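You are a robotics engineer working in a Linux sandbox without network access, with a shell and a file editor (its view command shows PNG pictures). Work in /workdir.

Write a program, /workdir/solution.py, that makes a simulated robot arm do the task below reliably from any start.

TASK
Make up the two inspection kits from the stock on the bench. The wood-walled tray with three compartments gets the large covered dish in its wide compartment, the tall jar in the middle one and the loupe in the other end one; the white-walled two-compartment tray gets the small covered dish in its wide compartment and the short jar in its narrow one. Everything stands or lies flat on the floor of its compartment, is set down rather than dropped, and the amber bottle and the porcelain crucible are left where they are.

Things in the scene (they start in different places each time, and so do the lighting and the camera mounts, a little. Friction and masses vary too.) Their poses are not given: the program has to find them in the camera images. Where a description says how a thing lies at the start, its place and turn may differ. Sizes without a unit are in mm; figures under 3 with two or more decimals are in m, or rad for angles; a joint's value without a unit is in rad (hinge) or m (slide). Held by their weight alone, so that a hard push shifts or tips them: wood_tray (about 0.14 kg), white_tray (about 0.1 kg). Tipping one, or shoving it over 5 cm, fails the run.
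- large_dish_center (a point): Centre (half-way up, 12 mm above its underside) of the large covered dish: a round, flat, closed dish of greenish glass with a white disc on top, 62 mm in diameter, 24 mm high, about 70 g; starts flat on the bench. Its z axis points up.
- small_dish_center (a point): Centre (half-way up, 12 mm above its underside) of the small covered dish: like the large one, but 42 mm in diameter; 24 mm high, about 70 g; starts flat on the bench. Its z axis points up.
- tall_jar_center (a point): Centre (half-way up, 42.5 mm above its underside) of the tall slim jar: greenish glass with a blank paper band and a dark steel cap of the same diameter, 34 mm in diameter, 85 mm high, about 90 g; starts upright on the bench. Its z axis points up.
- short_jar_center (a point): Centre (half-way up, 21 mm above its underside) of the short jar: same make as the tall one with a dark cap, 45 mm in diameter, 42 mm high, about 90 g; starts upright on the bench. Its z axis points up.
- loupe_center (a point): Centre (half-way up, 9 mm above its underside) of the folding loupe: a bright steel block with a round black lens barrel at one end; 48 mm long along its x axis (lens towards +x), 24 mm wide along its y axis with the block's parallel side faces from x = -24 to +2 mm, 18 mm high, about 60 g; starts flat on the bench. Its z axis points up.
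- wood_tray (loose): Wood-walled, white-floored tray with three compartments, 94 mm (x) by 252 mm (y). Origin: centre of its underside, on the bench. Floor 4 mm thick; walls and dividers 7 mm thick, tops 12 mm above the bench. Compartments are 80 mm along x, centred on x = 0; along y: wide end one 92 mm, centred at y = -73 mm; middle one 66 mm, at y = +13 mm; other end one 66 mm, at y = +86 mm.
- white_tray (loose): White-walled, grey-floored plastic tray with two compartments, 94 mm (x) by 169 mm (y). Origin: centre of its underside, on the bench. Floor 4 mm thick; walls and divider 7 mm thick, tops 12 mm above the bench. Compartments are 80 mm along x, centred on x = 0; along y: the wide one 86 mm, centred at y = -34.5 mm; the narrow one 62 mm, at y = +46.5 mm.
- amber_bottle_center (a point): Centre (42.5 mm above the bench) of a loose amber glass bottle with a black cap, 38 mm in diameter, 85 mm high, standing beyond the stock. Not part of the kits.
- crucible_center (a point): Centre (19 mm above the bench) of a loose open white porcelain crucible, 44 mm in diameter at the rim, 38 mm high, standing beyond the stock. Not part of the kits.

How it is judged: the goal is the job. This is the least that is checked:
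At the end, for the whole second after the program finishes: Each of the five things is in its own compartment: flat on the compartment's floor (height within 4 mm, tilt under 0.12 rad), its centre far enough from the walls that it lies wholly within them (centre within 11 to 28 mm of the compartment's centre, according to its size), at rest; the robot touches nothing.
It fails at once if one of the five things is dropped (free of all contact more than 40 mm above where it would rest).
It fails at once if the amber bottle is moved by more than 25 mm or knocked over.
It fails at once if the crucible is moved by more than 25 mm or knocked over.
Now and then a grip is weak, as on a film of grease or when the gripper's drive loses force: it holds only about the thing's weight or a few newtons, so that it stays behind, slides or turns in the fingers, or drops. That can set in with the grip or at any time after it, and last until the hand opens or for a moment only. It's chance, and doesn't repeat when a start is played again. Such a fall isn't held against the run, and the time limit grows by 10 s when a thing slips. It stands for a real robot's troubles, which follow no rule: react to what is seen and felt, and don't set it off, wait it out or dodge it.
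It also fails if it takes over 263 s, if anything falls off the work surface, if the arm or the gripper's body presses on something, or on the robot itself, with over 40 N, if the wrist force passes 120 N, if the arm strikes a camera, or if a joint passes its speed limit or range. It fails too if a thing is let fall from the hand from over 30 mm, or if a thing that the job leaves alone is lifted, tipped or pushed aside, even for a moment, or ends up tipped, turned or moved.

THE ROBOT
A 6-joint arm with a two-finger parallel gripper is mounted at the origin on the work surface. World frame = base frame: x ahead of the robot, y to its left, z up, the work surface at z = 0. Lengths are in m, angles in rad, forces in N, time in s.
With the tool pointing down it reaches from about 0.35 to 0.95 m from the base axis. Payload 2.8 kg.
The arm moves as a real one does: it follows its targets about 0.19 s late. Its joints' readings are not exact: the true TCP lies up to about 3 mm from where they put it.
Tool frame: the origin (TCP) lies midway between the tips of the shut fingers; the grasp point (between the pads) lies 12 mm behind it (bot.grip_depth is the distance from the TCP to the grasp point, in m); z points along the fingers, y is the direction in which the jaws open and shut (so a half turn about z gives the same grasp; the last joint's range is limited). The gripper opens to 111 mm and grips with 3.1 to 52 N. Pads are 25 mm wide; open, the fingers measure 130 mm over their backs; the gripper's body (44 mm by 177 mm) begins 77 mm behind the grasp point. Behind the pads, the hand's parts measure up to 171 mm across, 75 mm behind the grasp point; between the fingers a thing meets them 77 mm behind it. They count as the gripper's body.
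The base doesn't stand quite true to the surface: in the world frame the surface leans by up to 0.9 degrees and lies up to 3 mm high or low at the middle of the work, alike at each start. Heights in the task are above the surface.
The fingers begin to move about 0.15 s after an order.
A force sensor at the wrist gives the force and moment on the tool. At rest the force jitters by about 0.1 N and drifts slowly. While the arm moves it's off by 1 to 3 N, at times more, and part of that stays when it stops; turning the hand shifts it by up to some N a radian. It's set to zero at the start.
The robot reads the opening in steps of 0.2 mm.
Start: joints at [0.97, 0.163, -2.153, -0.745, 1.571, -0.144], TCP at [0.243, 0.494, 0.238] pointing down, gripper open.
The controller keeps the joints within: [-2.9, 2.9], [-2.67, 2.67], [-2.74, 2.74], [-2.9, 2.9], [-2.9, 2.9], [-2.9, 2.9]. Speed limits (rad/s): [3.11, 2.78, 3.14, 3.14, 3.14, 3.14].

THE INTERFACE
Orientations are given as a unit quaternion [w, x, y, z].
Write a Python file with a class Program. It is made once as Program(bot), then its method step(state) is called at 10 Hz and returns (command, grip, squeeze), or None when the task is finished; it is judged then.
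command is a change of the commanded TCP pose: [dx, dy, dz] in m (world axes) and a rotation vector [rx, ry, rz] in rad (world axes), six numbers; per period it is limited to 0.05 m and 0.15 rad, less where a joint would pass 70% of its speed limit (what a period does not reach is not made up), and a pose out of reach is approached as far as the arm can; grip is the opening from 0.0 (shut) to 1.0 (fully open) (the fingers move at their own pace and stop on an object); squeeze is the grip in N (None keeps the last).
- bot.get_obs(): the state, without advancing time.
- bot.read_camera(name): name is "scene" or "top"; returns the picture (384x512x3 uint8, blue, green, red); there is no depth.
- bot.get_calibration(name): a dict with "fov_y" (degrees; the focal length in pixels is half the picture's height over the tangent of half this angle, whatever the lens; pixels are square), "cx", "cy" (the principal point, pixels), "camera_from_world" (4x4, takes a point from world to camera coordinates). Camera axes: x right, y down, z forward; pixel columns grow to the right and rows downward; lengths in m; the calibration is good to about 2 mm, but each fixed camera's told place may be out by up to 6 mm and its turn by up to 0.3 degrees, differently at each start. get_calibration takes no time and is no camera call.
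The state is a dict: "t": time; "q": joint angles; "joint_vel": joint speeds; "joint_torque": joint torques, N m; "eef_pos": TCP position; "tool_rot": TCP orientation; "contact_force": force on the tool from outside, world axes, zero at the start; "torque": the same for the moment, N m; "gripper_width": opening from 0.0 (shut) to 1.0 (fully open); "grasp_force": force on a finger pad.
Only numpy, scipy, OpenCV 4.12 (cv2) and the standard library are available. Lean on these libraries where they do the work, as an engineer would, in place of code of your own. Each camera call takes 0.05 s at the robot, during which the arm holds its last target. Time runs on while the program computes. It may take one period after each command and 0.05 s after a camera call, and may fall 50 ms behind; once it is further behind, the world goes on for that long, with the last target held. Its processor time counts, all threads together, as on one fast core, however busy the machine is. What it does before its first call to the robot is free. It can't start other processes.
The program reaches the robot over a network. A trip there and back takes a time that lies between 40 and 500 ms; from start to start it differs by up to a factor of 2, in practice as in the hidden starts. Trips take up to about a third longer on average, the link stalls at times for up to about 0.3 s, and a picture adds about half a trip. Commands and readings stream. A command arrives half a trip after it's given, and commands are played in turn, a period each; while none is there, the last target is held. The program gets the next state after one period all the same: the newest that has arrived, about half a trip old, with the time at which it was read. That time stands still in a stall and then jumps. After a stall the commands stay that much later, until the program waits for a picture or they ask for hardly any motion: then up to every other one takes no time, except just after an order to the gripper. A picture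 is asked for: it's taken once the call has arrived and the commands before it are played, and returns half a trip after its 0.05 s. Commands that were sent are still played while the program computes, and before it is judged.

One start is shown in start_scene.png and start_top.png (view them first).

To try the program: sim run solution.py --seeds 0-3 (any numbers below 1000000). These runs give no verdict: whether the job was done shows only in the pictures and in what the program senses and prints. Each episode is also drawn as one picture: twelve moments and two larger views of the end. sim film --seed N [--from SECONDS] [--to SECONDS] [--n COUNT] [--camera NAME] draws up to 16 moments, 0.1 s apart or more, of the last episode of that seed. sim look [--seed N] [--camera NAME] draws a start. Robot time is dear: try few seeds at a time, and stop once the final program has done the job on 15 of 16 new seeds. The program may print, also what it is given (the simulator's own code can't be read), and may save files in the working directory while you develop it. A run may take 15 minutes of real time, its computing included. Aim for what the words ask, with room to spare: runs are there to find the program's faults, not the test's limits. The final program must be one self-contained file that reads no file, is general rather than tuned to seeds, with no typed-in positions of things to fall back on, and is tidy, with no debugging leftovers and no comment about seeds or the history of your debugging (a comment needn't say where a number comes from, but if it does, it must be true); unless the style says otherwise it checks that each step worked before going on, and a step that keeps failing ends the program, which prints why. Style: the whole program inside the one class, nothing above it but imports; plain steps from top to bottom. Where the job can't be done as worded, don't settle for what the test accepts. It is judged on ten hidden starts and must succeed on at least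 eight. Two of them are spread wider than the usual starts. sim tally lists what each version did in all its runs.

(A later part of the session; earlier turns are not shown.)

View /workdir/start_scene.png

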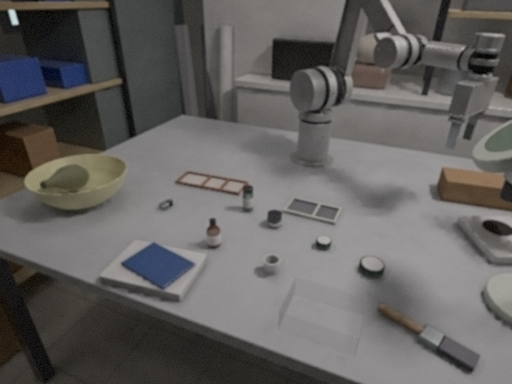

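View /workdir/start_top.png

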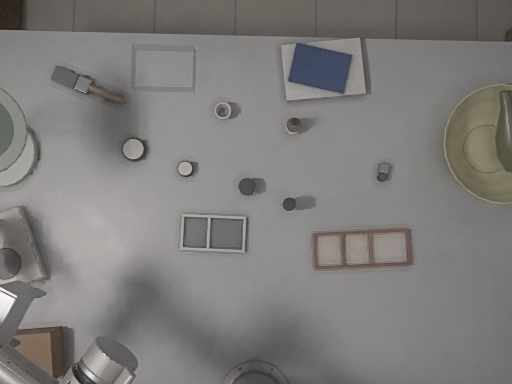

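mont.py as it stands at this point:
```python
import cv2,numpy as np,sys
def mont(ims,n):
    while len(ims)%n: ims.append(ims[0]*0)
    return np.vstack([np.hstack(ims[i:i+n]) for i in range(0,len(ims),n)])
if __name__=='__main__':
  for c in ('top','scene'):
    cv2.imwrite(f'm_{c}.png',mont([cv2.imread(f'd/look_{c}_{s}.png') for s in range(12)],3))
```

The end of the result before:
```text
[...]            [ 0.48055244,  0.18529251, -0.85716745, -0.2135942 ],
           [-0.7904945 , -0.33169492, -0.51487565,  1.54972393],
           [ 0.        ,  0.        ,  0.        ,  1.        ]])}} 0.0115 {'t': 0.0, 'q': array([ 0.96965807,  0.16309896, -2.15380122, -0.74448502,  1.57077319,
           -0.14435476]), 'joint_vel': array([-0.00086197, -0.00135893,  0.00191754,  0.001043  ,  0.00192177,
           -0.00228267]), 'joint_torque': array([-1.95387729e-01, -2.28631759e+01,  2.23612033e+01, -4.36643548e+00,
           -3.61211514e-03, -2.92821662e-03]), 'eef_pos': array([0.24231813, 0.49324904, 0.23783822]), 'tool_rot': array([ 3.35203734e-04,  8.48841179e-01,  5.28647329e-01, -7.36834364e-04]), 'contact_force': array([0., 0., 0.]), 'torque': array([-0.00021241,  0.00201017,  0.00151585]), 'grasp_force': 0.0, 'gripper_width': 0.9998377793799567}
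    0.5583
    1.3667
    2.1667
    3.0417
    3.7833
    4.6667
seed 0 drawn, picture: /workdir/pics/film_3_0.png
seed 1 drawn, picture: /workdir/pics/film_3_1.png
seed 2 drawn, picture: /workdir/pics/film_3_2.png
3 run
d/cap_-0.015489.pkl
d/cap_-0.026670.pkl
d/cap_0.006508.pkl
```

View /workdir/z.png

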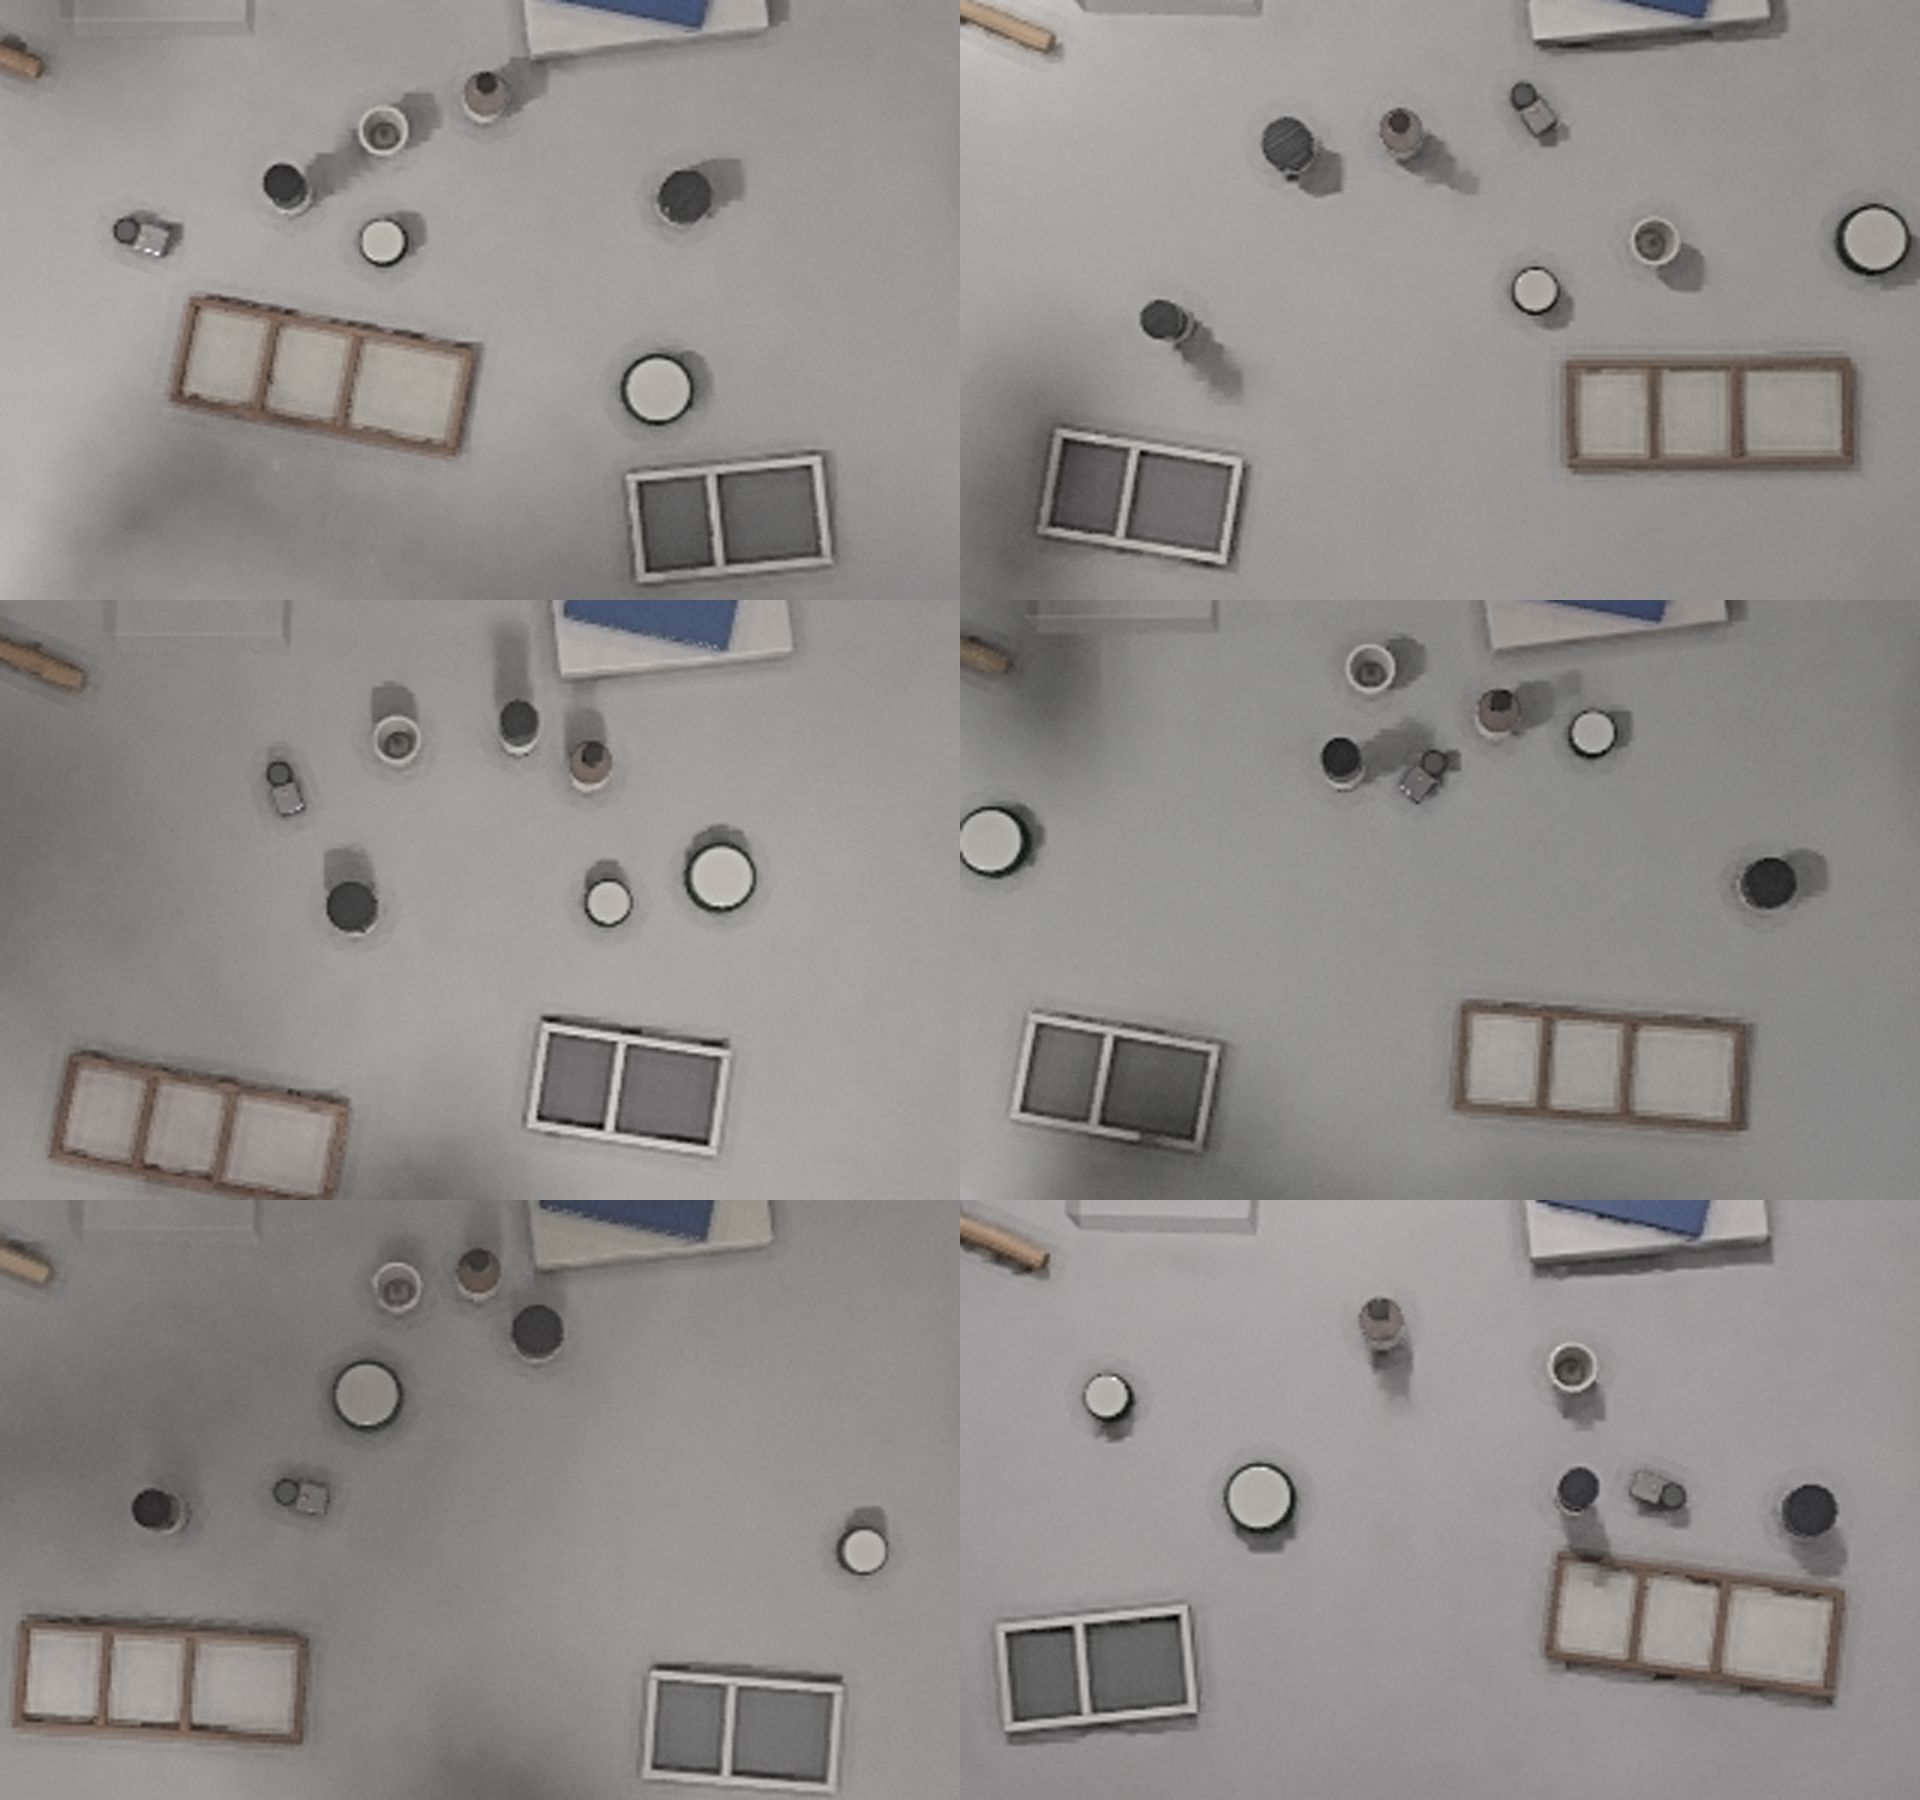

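```bash
cd /workdir; mv d/cap_-0.015489.pkl d/c0.pkl; mv d/cap_0.006508.pkl d/c1.pkl; mv d/cap_-0.026670.pkl d/c2.pkl
cat > t1.py <<E
import pickle,cv2,numpy as np
from mont import mont
out=[]
for s in range(3):
    d=pickle.load(open(f'd/c{s}.pkl','rb'))
    ims=np.array(d['im_top']).astype(float)
    print('noise',(ims[0]-ims[1]).std(), 'vs look',(ims[0]-cv2.imread(f'd/look_top_{s}.png')).std(), ims.mean((1,2,3)))
    g=ims.mean((0,3)); xs=[x for x in range(15,495,5) if not 260<x<370]; ys=[]
    for x in xs:
        p=np.diff(g[15:60,x-2:x+3].mean(1)); k=p.argmax(); w=np.maximum(p[k-1:k+2],0); ys.append(15+k+(w@[-1,0,1])/w.sum() if len(w)==3 else 0)
    c=np.polyfit(np.array(xs)-260,ys,2); print(c, 'sag px',c[0]*250**2, np.std(np.polyval(c,np.array(xs)-260)-ys))
    for cam in('top','scene'):
        c=d[cam];f=192/np.tan(np.radians(c['fov_y']/2));T=c['camera_from_world']
        print(cam,np.linalg.inv(T)[:3,3])
        X,Y=np.meshgrid(np.arange(.95,-.1,-.0015),np.arange(.6,-.6,-.0015),indexing='ij')
        P=np.stack([X,Y,0*X,1+0*X],-1)@T.T
        r=cv2.remap(np.mean(d['im_'+cam],0).astype(np.uint8),(f*P[...,0]/P[...,2]+c['cx']).astype('f4'),(f*P[...,1]/P[...,2]+c['cy']).astype('f4'),cv2.INTER_CUBIC)
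        for x in np.arange(0,.95,.1):
            for y in np.arange(-.5,.55,.1): cv2.circle(r,(int(round((.6-y)/.0015)),int(round((.95-x)/.0015))),2,(0,0,255),-1)
        out.append(r)
cv2.imwrite('z.png',mont(out[:4],2))
E
python3 t1.py
python3 -c "
import cv2,numpy as np
from mont import mont
cv2.imwrite('z2.png',mont([cv2.imread(f'd/look_top_{s}.png')[30:300,40:480] for s in range(12,40)],4))"
```

View /workdir/z.png

View /workdir/z2.png

View /workdir/pics/film_3_0.png

```text
noise 1.8182850062116858 vs look 1.817136516587294 [137.84905497 137.85101657 137.8494907 ]
[ 1.61242646e-06 -2.90110805e-03  3.33296742e+01] sag px 0.10077665345356553 0.07986344852296418
top [ 0.45509815 -0.02363105  1.37104113]
scene [1.39148534 0.3451899  0.63198967]
noise 1.8249147794199303 vs look 1.8259823260473242 [137.11449687 137.11325921 137.11239454]
[ 3.47868728e-07 -1.95594358e-02  3.85005146e+01] sag px 0.02174179551109776 0.07617278946291148
top [ 0.43774257 -0.01316839  1.39227917]
scene [1.39400531 0.32397586 0.59348546]
noise 2.06192740969358 vs look 2.0627378719315557 [119.17277188 119.175354   119.17393663]
[-2.73765336e-06  2.35140874e-02  3.63236906e+01] sag px -0.1711033350694515 0.07572051881388966
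top [0.44920976 0.00375932 1.39759515]
scene [1.41069205 0.35142103 0.61765411]
```

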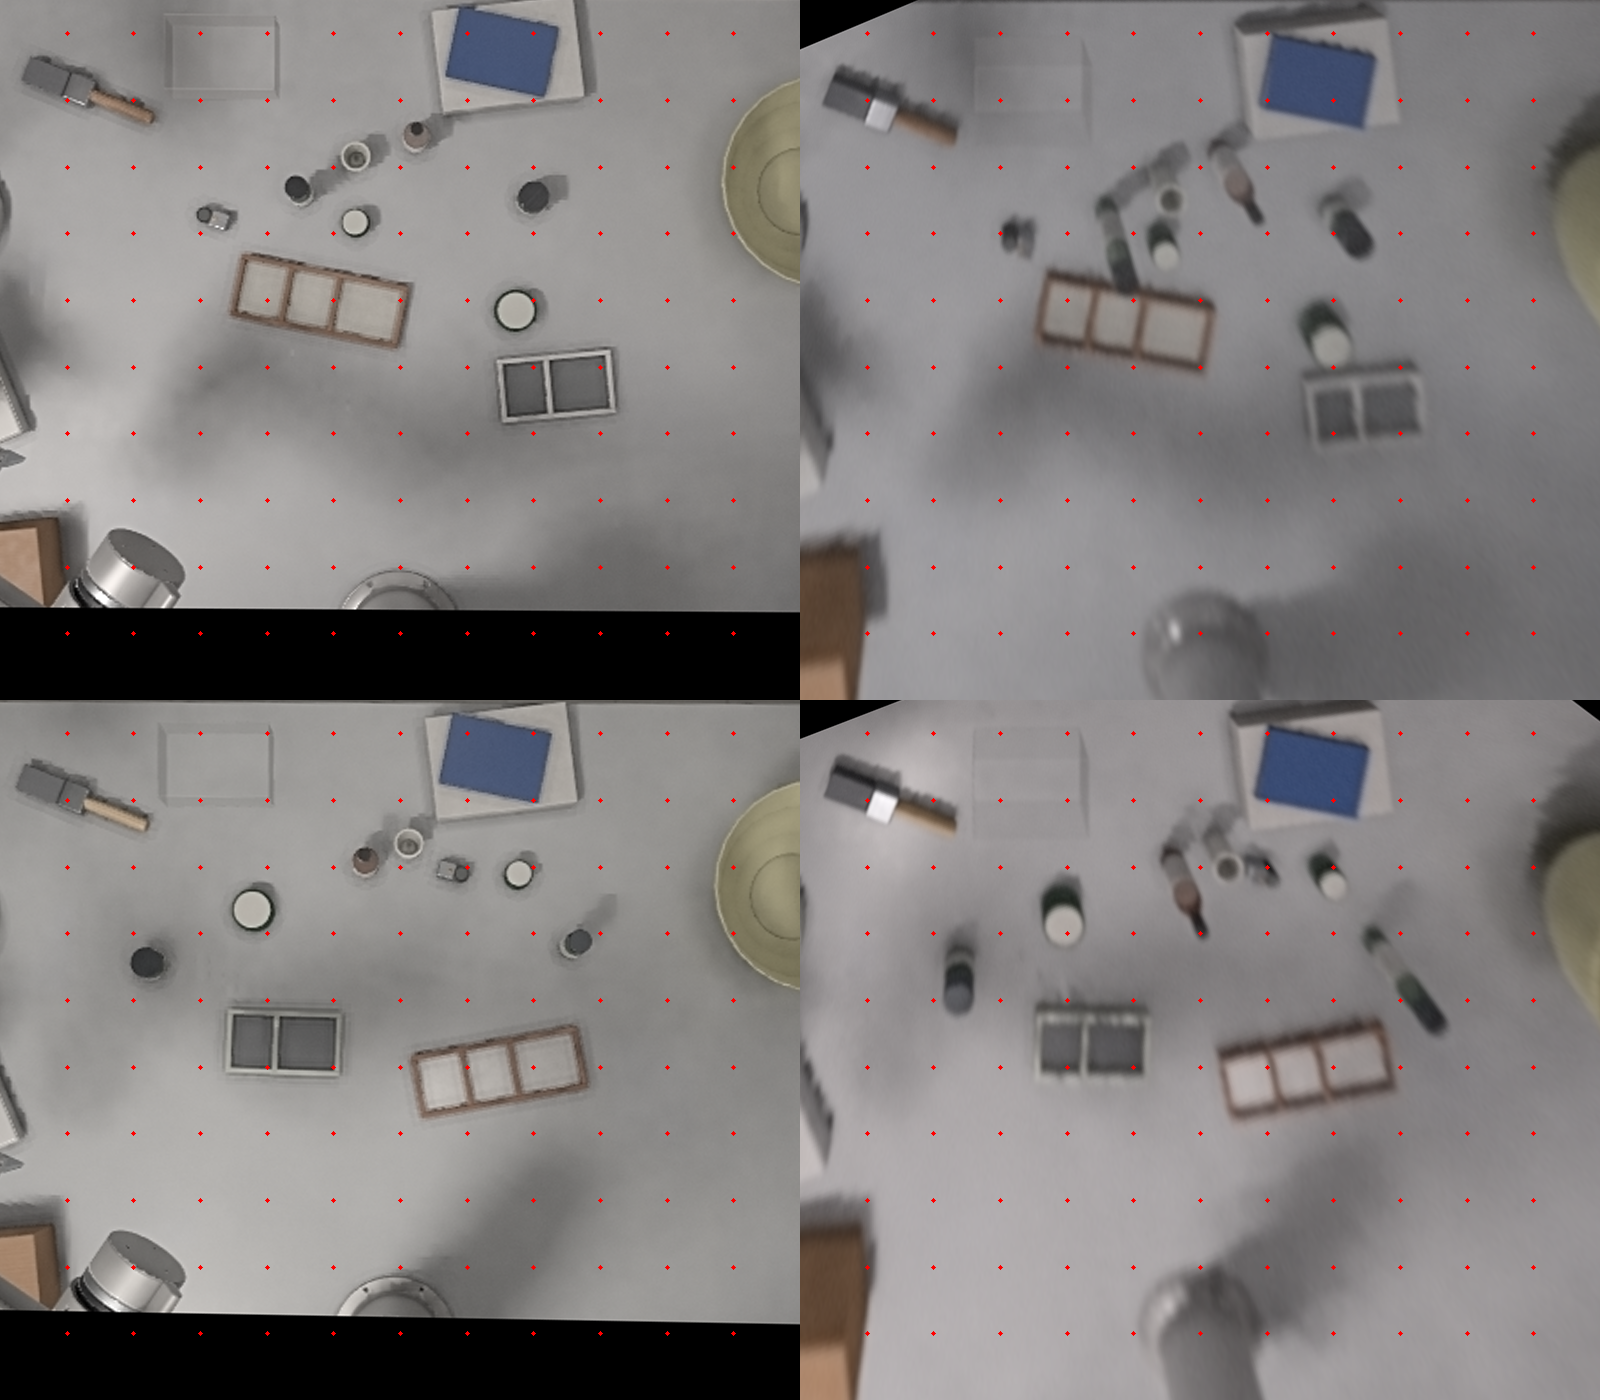

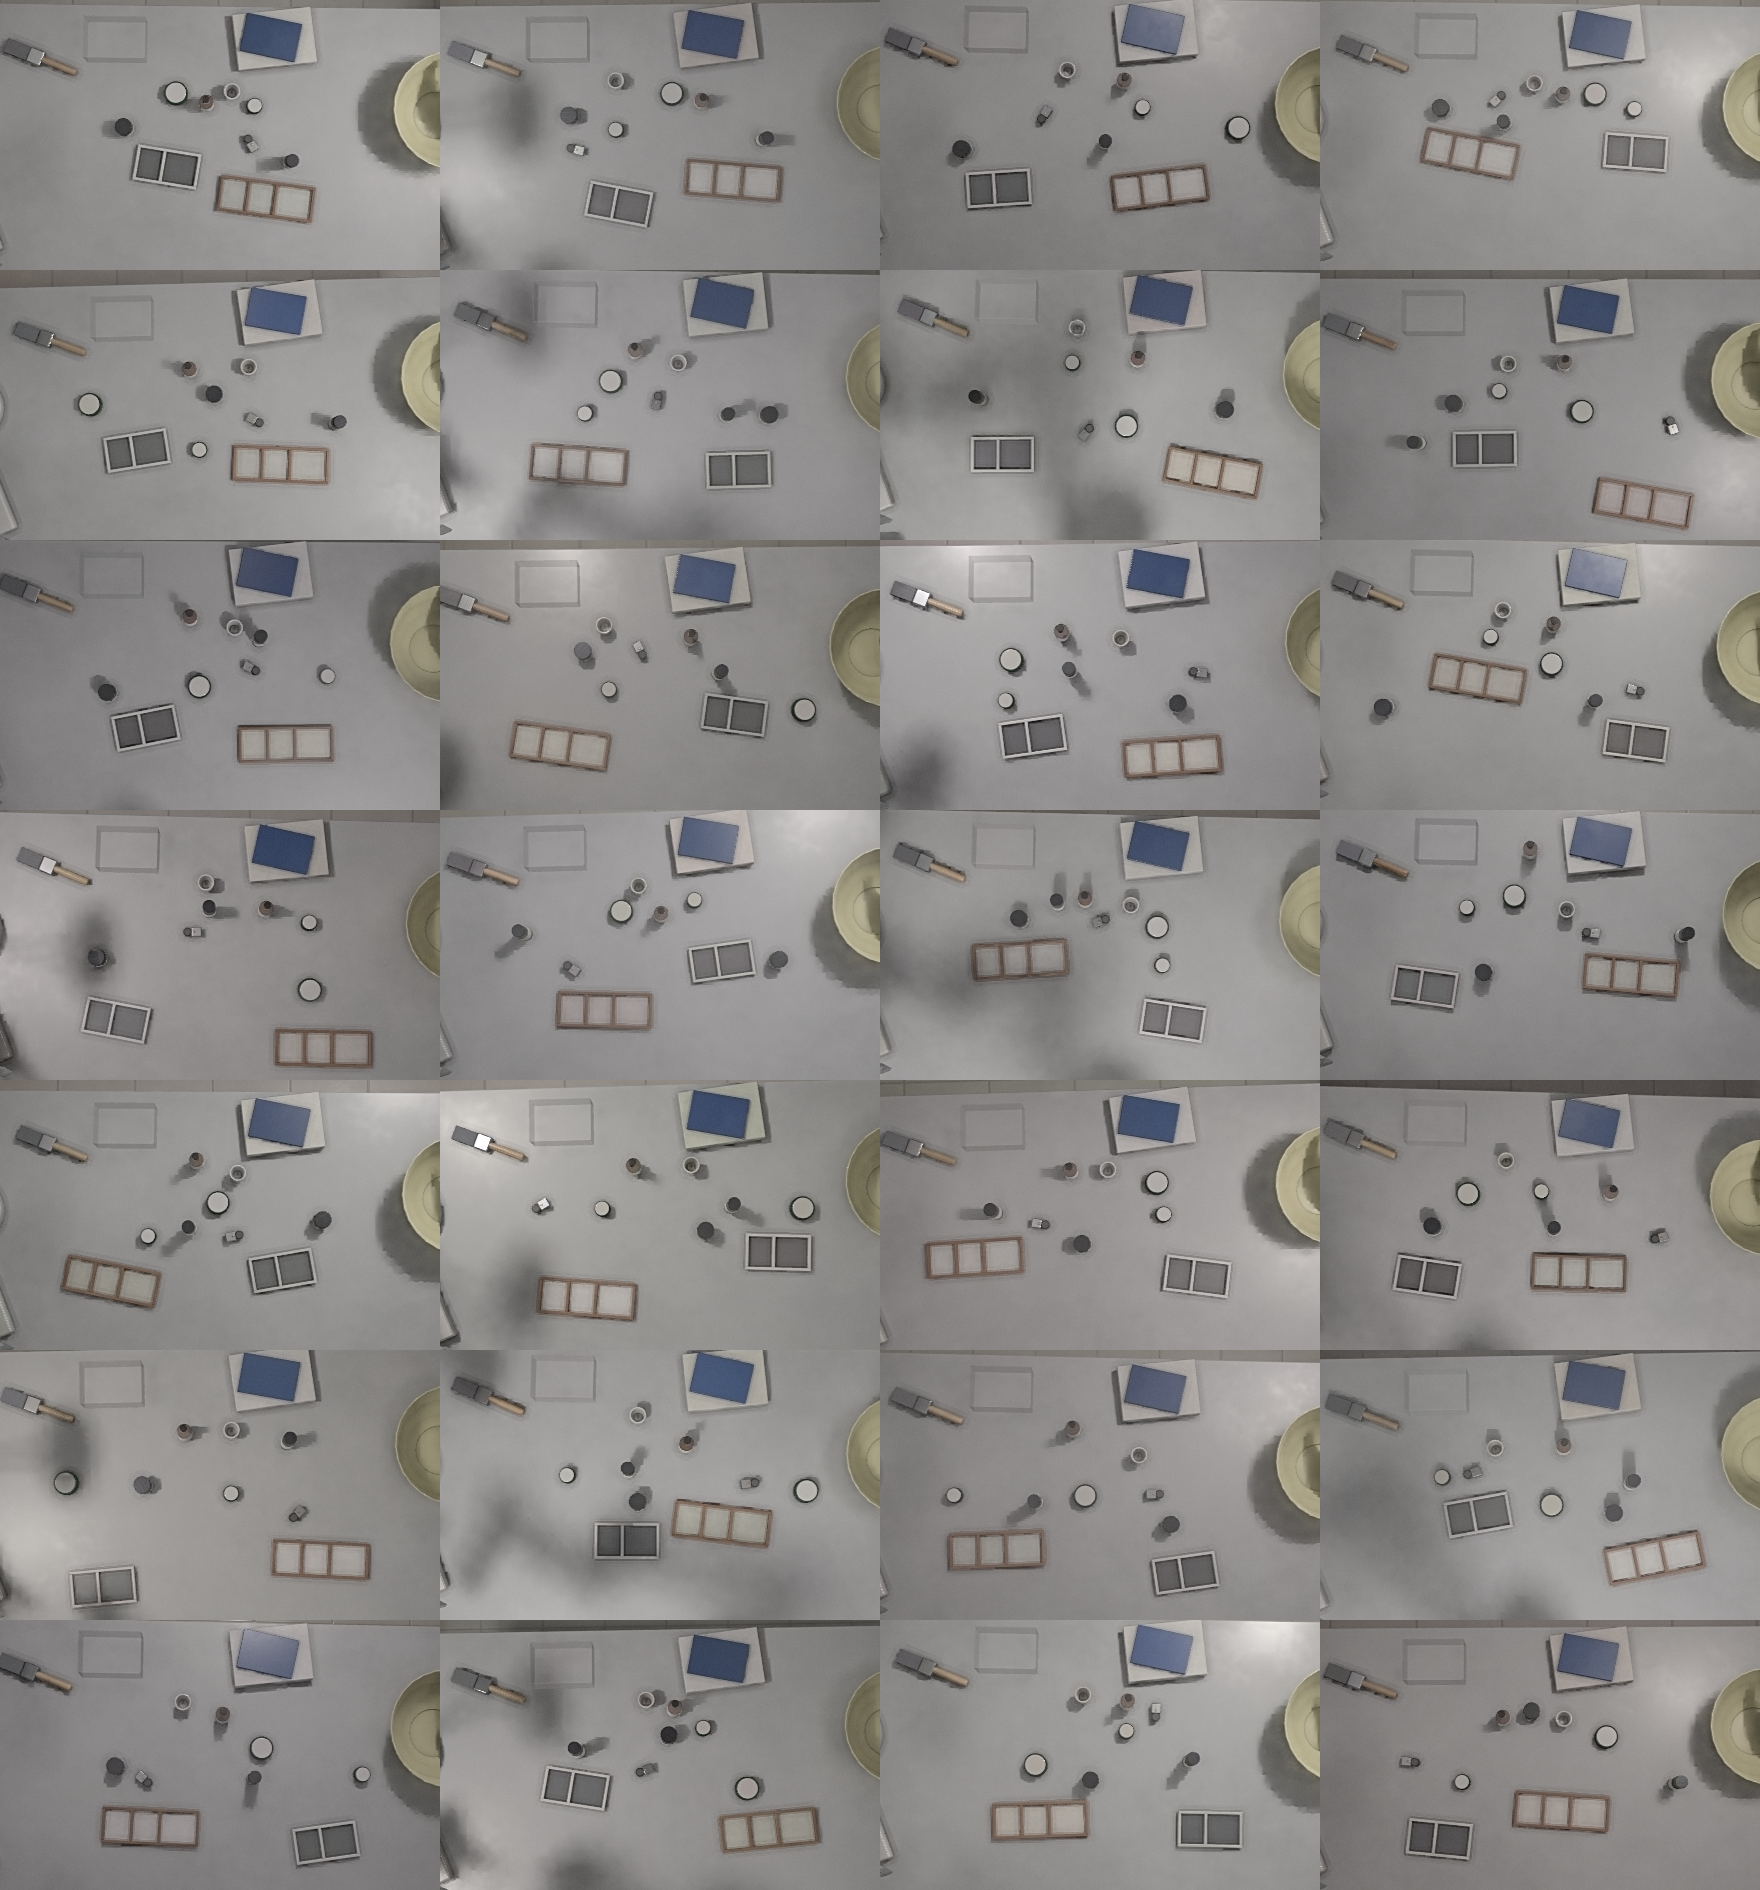

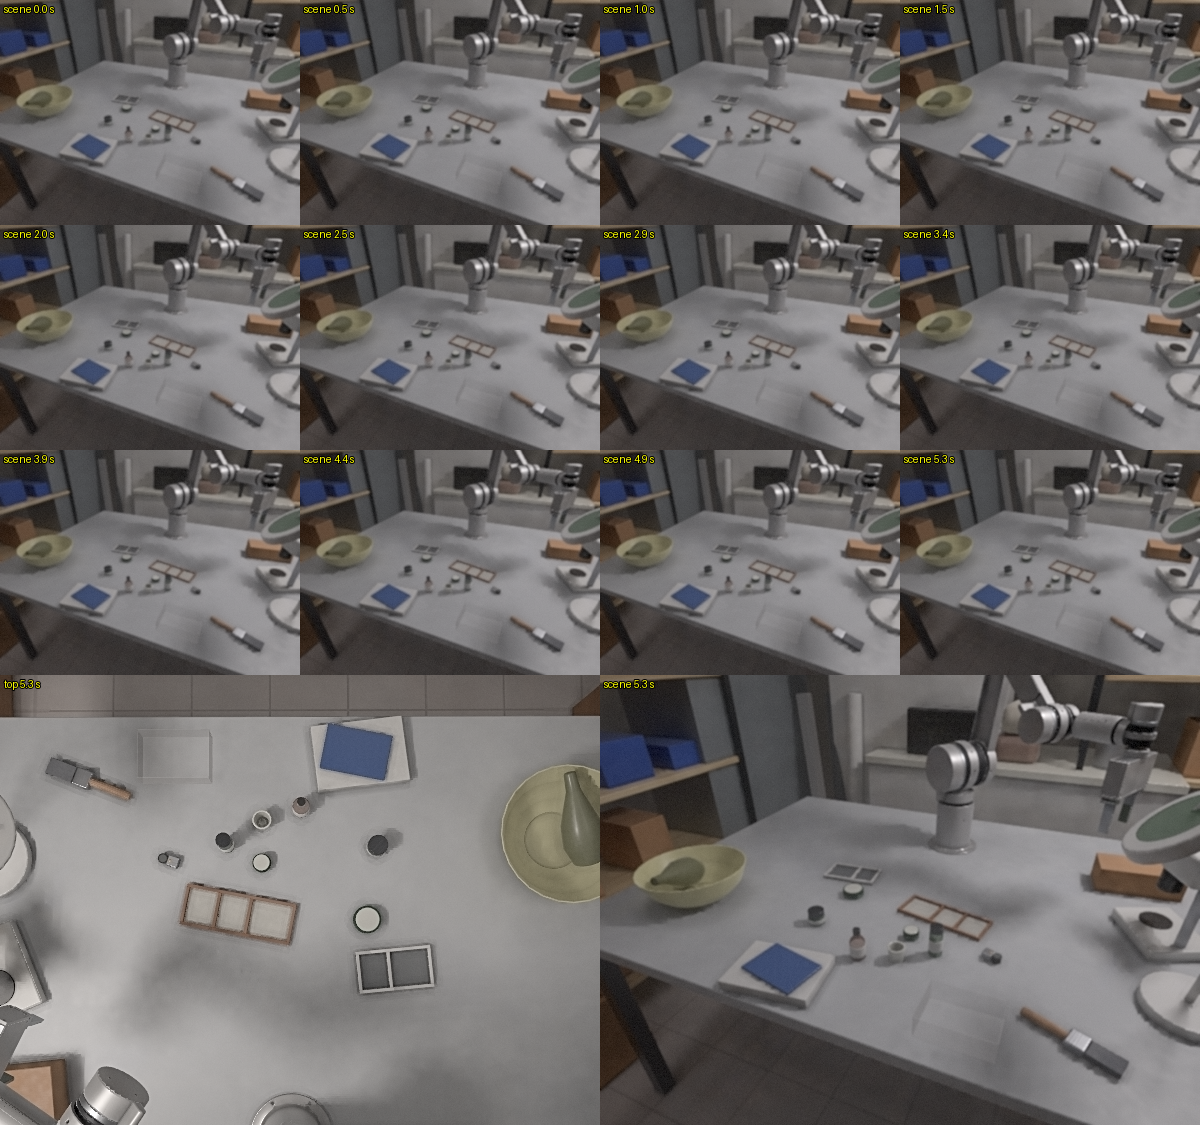

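```bash
cd /workdir; cat > probe2.py <<E
import numpy as np, pickle
from scipy.spatial.transform import Rotation as R
class Program:
    def __init__(s,bot):
        s.bot=bot; s.g=s.run(); s.log=[]; s.grip=1.; s.sq=20; s.ims=[]
    def step(s,st):
        s.st=st
        r=next(s.g,None)
        s.log.append(dict(st,cmd=s.p.copy(),grip=s.grip))
        if r is None: pickle.dump((s.log,s.ims),open('d/p2_%.3f.pkl'%s.bot.get_calibration('top')['camera_from_world'][0][3],'wb'))
        return r
    def wait(s,n):
        for i in range(n): yield np.zeros(6),s.grip,s.sq
    def move(s,p,yaw,v=.25):
        r=R.from_euler('z',yaw)*R.from_euler('x',np.pi)
        d=np.r_[p-s.p,(r*s.r.inv()).as_rotvec()]
        n=int(max(np.linalg.norm(d[:3])/v,np.linalg.norm(d[3:])/.7,.5)*10)
        u=np.diff(.5-.5*np.cos(np.linspace(0,np.pi,n+1)))
        for k in u:
            s.p=s.p+d[:3]*k
            yield d*k,s.grip,s.sq
        s.r=r
    def run(s):
        s.p=s.st['eef_pos'].copy(); s.r=R.from_quat(s.st['tool_rot'],scalar_first=True)
        s.grip=.5
        for x,y in [(.36,.3),(.68,.36),(.72,-.3),(.3,-.36),(.35,0.04)]:
            yield from s.move(np.array([x,y,.13]),0)
            yield from s.move(np.array([x,y,.012]),0)
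            yield from s.wait(14)
            print('err',(s.st['eef_pos']-s.p)*1e3,s.st['contact_force'],s.st['q'])
            s.ims.append(s.bot.read_camera('scene'))
            f0=s.st['contact_force'][2]
            while s.st['contact_force'][2]-f0<4 and s.p[2]>-.015:
                s.p[2]-=.0004; yield np.array([0,0,-.0004,0,0,0]),s.grip,s.sq
            print('touch',s.st['eef_pos'],s.p,s.st['contact_force'])
            yield from s.move(np.array([x,y,.13]),0)
        if s.bot.get_calibration('top')['camera_from_world'][0][3]<0:
            x,y=.484,-.17
            s.grip=1
            yield from s.move(np.array([x,y,.13]),0)
            yield from s.move(np.array([x,y,.008]),0)
            yield from s.wait(14)
            s.grip=0
            yield from s.wait(20)
            yield from s.move(np.array([x,y,.025]),0)
            yield from s.wait(20)
            s.ims+=[s.bot.read_camera('scene'),s.bot.read_camera('top')]
            s.sq=5
            yield from s.move(np.array([x,y,.012]),0)
            yield from s.wait(10)
            for i in range(20):
                s.p[2]-=.0004; yield np.array([0,0,-.0004,0,0,0]),s.grip,s.sq
            yield from s.wait(10)
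            s.grip=.75
            yield from s.wait(15)
            yield from s.move(np.array([x,y,.13]),0)
E
sim run probe2.py --seeds 0-1; python3 -c "import matplotlib; print(1)"
```

```text
seed 0: ran (62.52 s)
  peaks (forces smoothed over 0.04 s; joint_speed as a share of its limit): {'wrist_N': 103.95, 'joint_speed': 0.7}
  printed:
    err [0.64900176 0.28205649 1.21183446] [ 0.26057279 -0.4383721  -0.6019083 ] [ 0.52527049  0.78660947 -2.50310288 -1.72127226  1.56999487  0.52599496]
    touch [0.36054745 0.30001669 0.00356115] [0.36   0.3    0.0004] [-2.81599434 -2.61801189  6.46619117]
    err [0.79673741 0.57783028 2.05828744] [ 0.23366109 -0.22300834  0.12188498] [ 0.38438525  0.97331511 -1.55301761 -0.95876174  1.57008323  0.38444403]
    touch [6.80273272e-01 3.60388637e-01 4.71958413e-04] [ 0.68    0.36   -0.0028] [-5.60158589 -3.36994999  7.26636033]
    err [0.45046797 0.32671945 1.63892154] [-0.01465444 -0.01683271 -0.1508546 ] [-0.49605926  0.98803929 -1.51475052 -0.93444047  1.57172766 -0.49614278]
    touch [ 0.72031665 -0.29983081 -0.00329446] [ 0.72   -0.3    -0.0072] [-6.13681738  2.16347253  8.91731024]
    err [0.48433667 0.14513427 1.49371129] [ 0.13739791 -0.50809567  0.15264054] [-1.04519635  0.78593068 -2.50489313 -1.72249382  1.57181044 -1.04541085]
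    touch [ 0.30040904 -0.35959988  0.00064328] [ 0.3    -0.36   -0.0028] [-1.22976412  1.9664412   5.05726655]
    err [35.5461166  -8.12564945 19.91074004] [ 0.31215385 -0.61400498  0.0601586 ] [-0.12674329  0.76446295 -2.73477424 -1.90260651  1.57602897 -0.12713651]
    touch [0.38454588 0.03200752 0.00657057] [ 0.35    0.04   -0.0152] [ 0.32723318 -0.41260101 -0.02995185]
seed 1: ran (47.44 s)
  peaks (forces smoothed over 0.04 s; joint_speed as a share of its limit): {'wrist_N': 112.01, 'joint_speed': 0.7}
  printed:
    err [0.84243008 0.35182736 1.47916083] [ 0.06686733  0.34942291 -0.36016355] [ 0.52521057  0.78602919 -2.50301809 -1.72120202  1.56995648  0.52597898]
    touch [0.36051403 0.30017144 0.00345854] [3.60000000e-01 3.00000000e-01 6.17995238e-18] [-12.00034639  -8.23646609  18.93747683]
    err [0.80726964 0.60889088 2.11167865] [-0.08454497  0.12278732 -0.10718081] [ 0.38443222  0.97324855 -1.55296644 -0.95867429  1.57003514  0.38445961]
    touch [6.80281876e-01 3.60437260e-01 4.15278317e-04] [ 0.68    0.36   -0.0032] [-8.45123768 -4.08210872 10.35633553]
    err [0.46760082 0.29286909 1.6930547 ] [-0.67366117  0.11888867  0.05430745] [-0.49602556  0.98798772 -1.5146799  -0.93436702  1.5715216  -0.49620821]
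    touch [ 0.72035107 -0.29976458 -0.0032119 ] [ 0.72   -0.3    -0.0064] [-4.14176932  1.92795916  6.44926985]
    err [0.34666645 0.36552235 0.81867693] [-0.17981736  0.09715989 -0.11196304] [-1.04513745  0.78756049 -2.50457904 -1.72260903  1.57165643 -1.04544028]
    touch [ 0.30053793 -0.35955013  0.00057655] [ 0.3    -0.36   -0.0028] [-3.20814277  6.11315702 11.99623276]
    err [35.61535209 -8.04254528 19.9665188 ] [-0.41724529  0.24387611 -0.16163084] [-0.12672592  0.76438449 -2.73475235 -1.90271744  1.57639389 -0.12719484]
    touch [0.38457633 0.03209257 0.006748  ] [ 0.35    0.04   -0.0152] [-0.33907886 -0.02588221  0.08368847]
seed 0 drawn, picture: /workdir/pics/film_5_0.png
seed 1 drawn, picture: /workdir/pics/film_5_1.png
2 run
Traceback (most recent call last):
  File "<string>", line 1, in <module>
    import matplotlib; print(1)
    ^^^^^^^^^^^^^^^^^
ModuleNotFoundError: No module named 'matplotlib'
```

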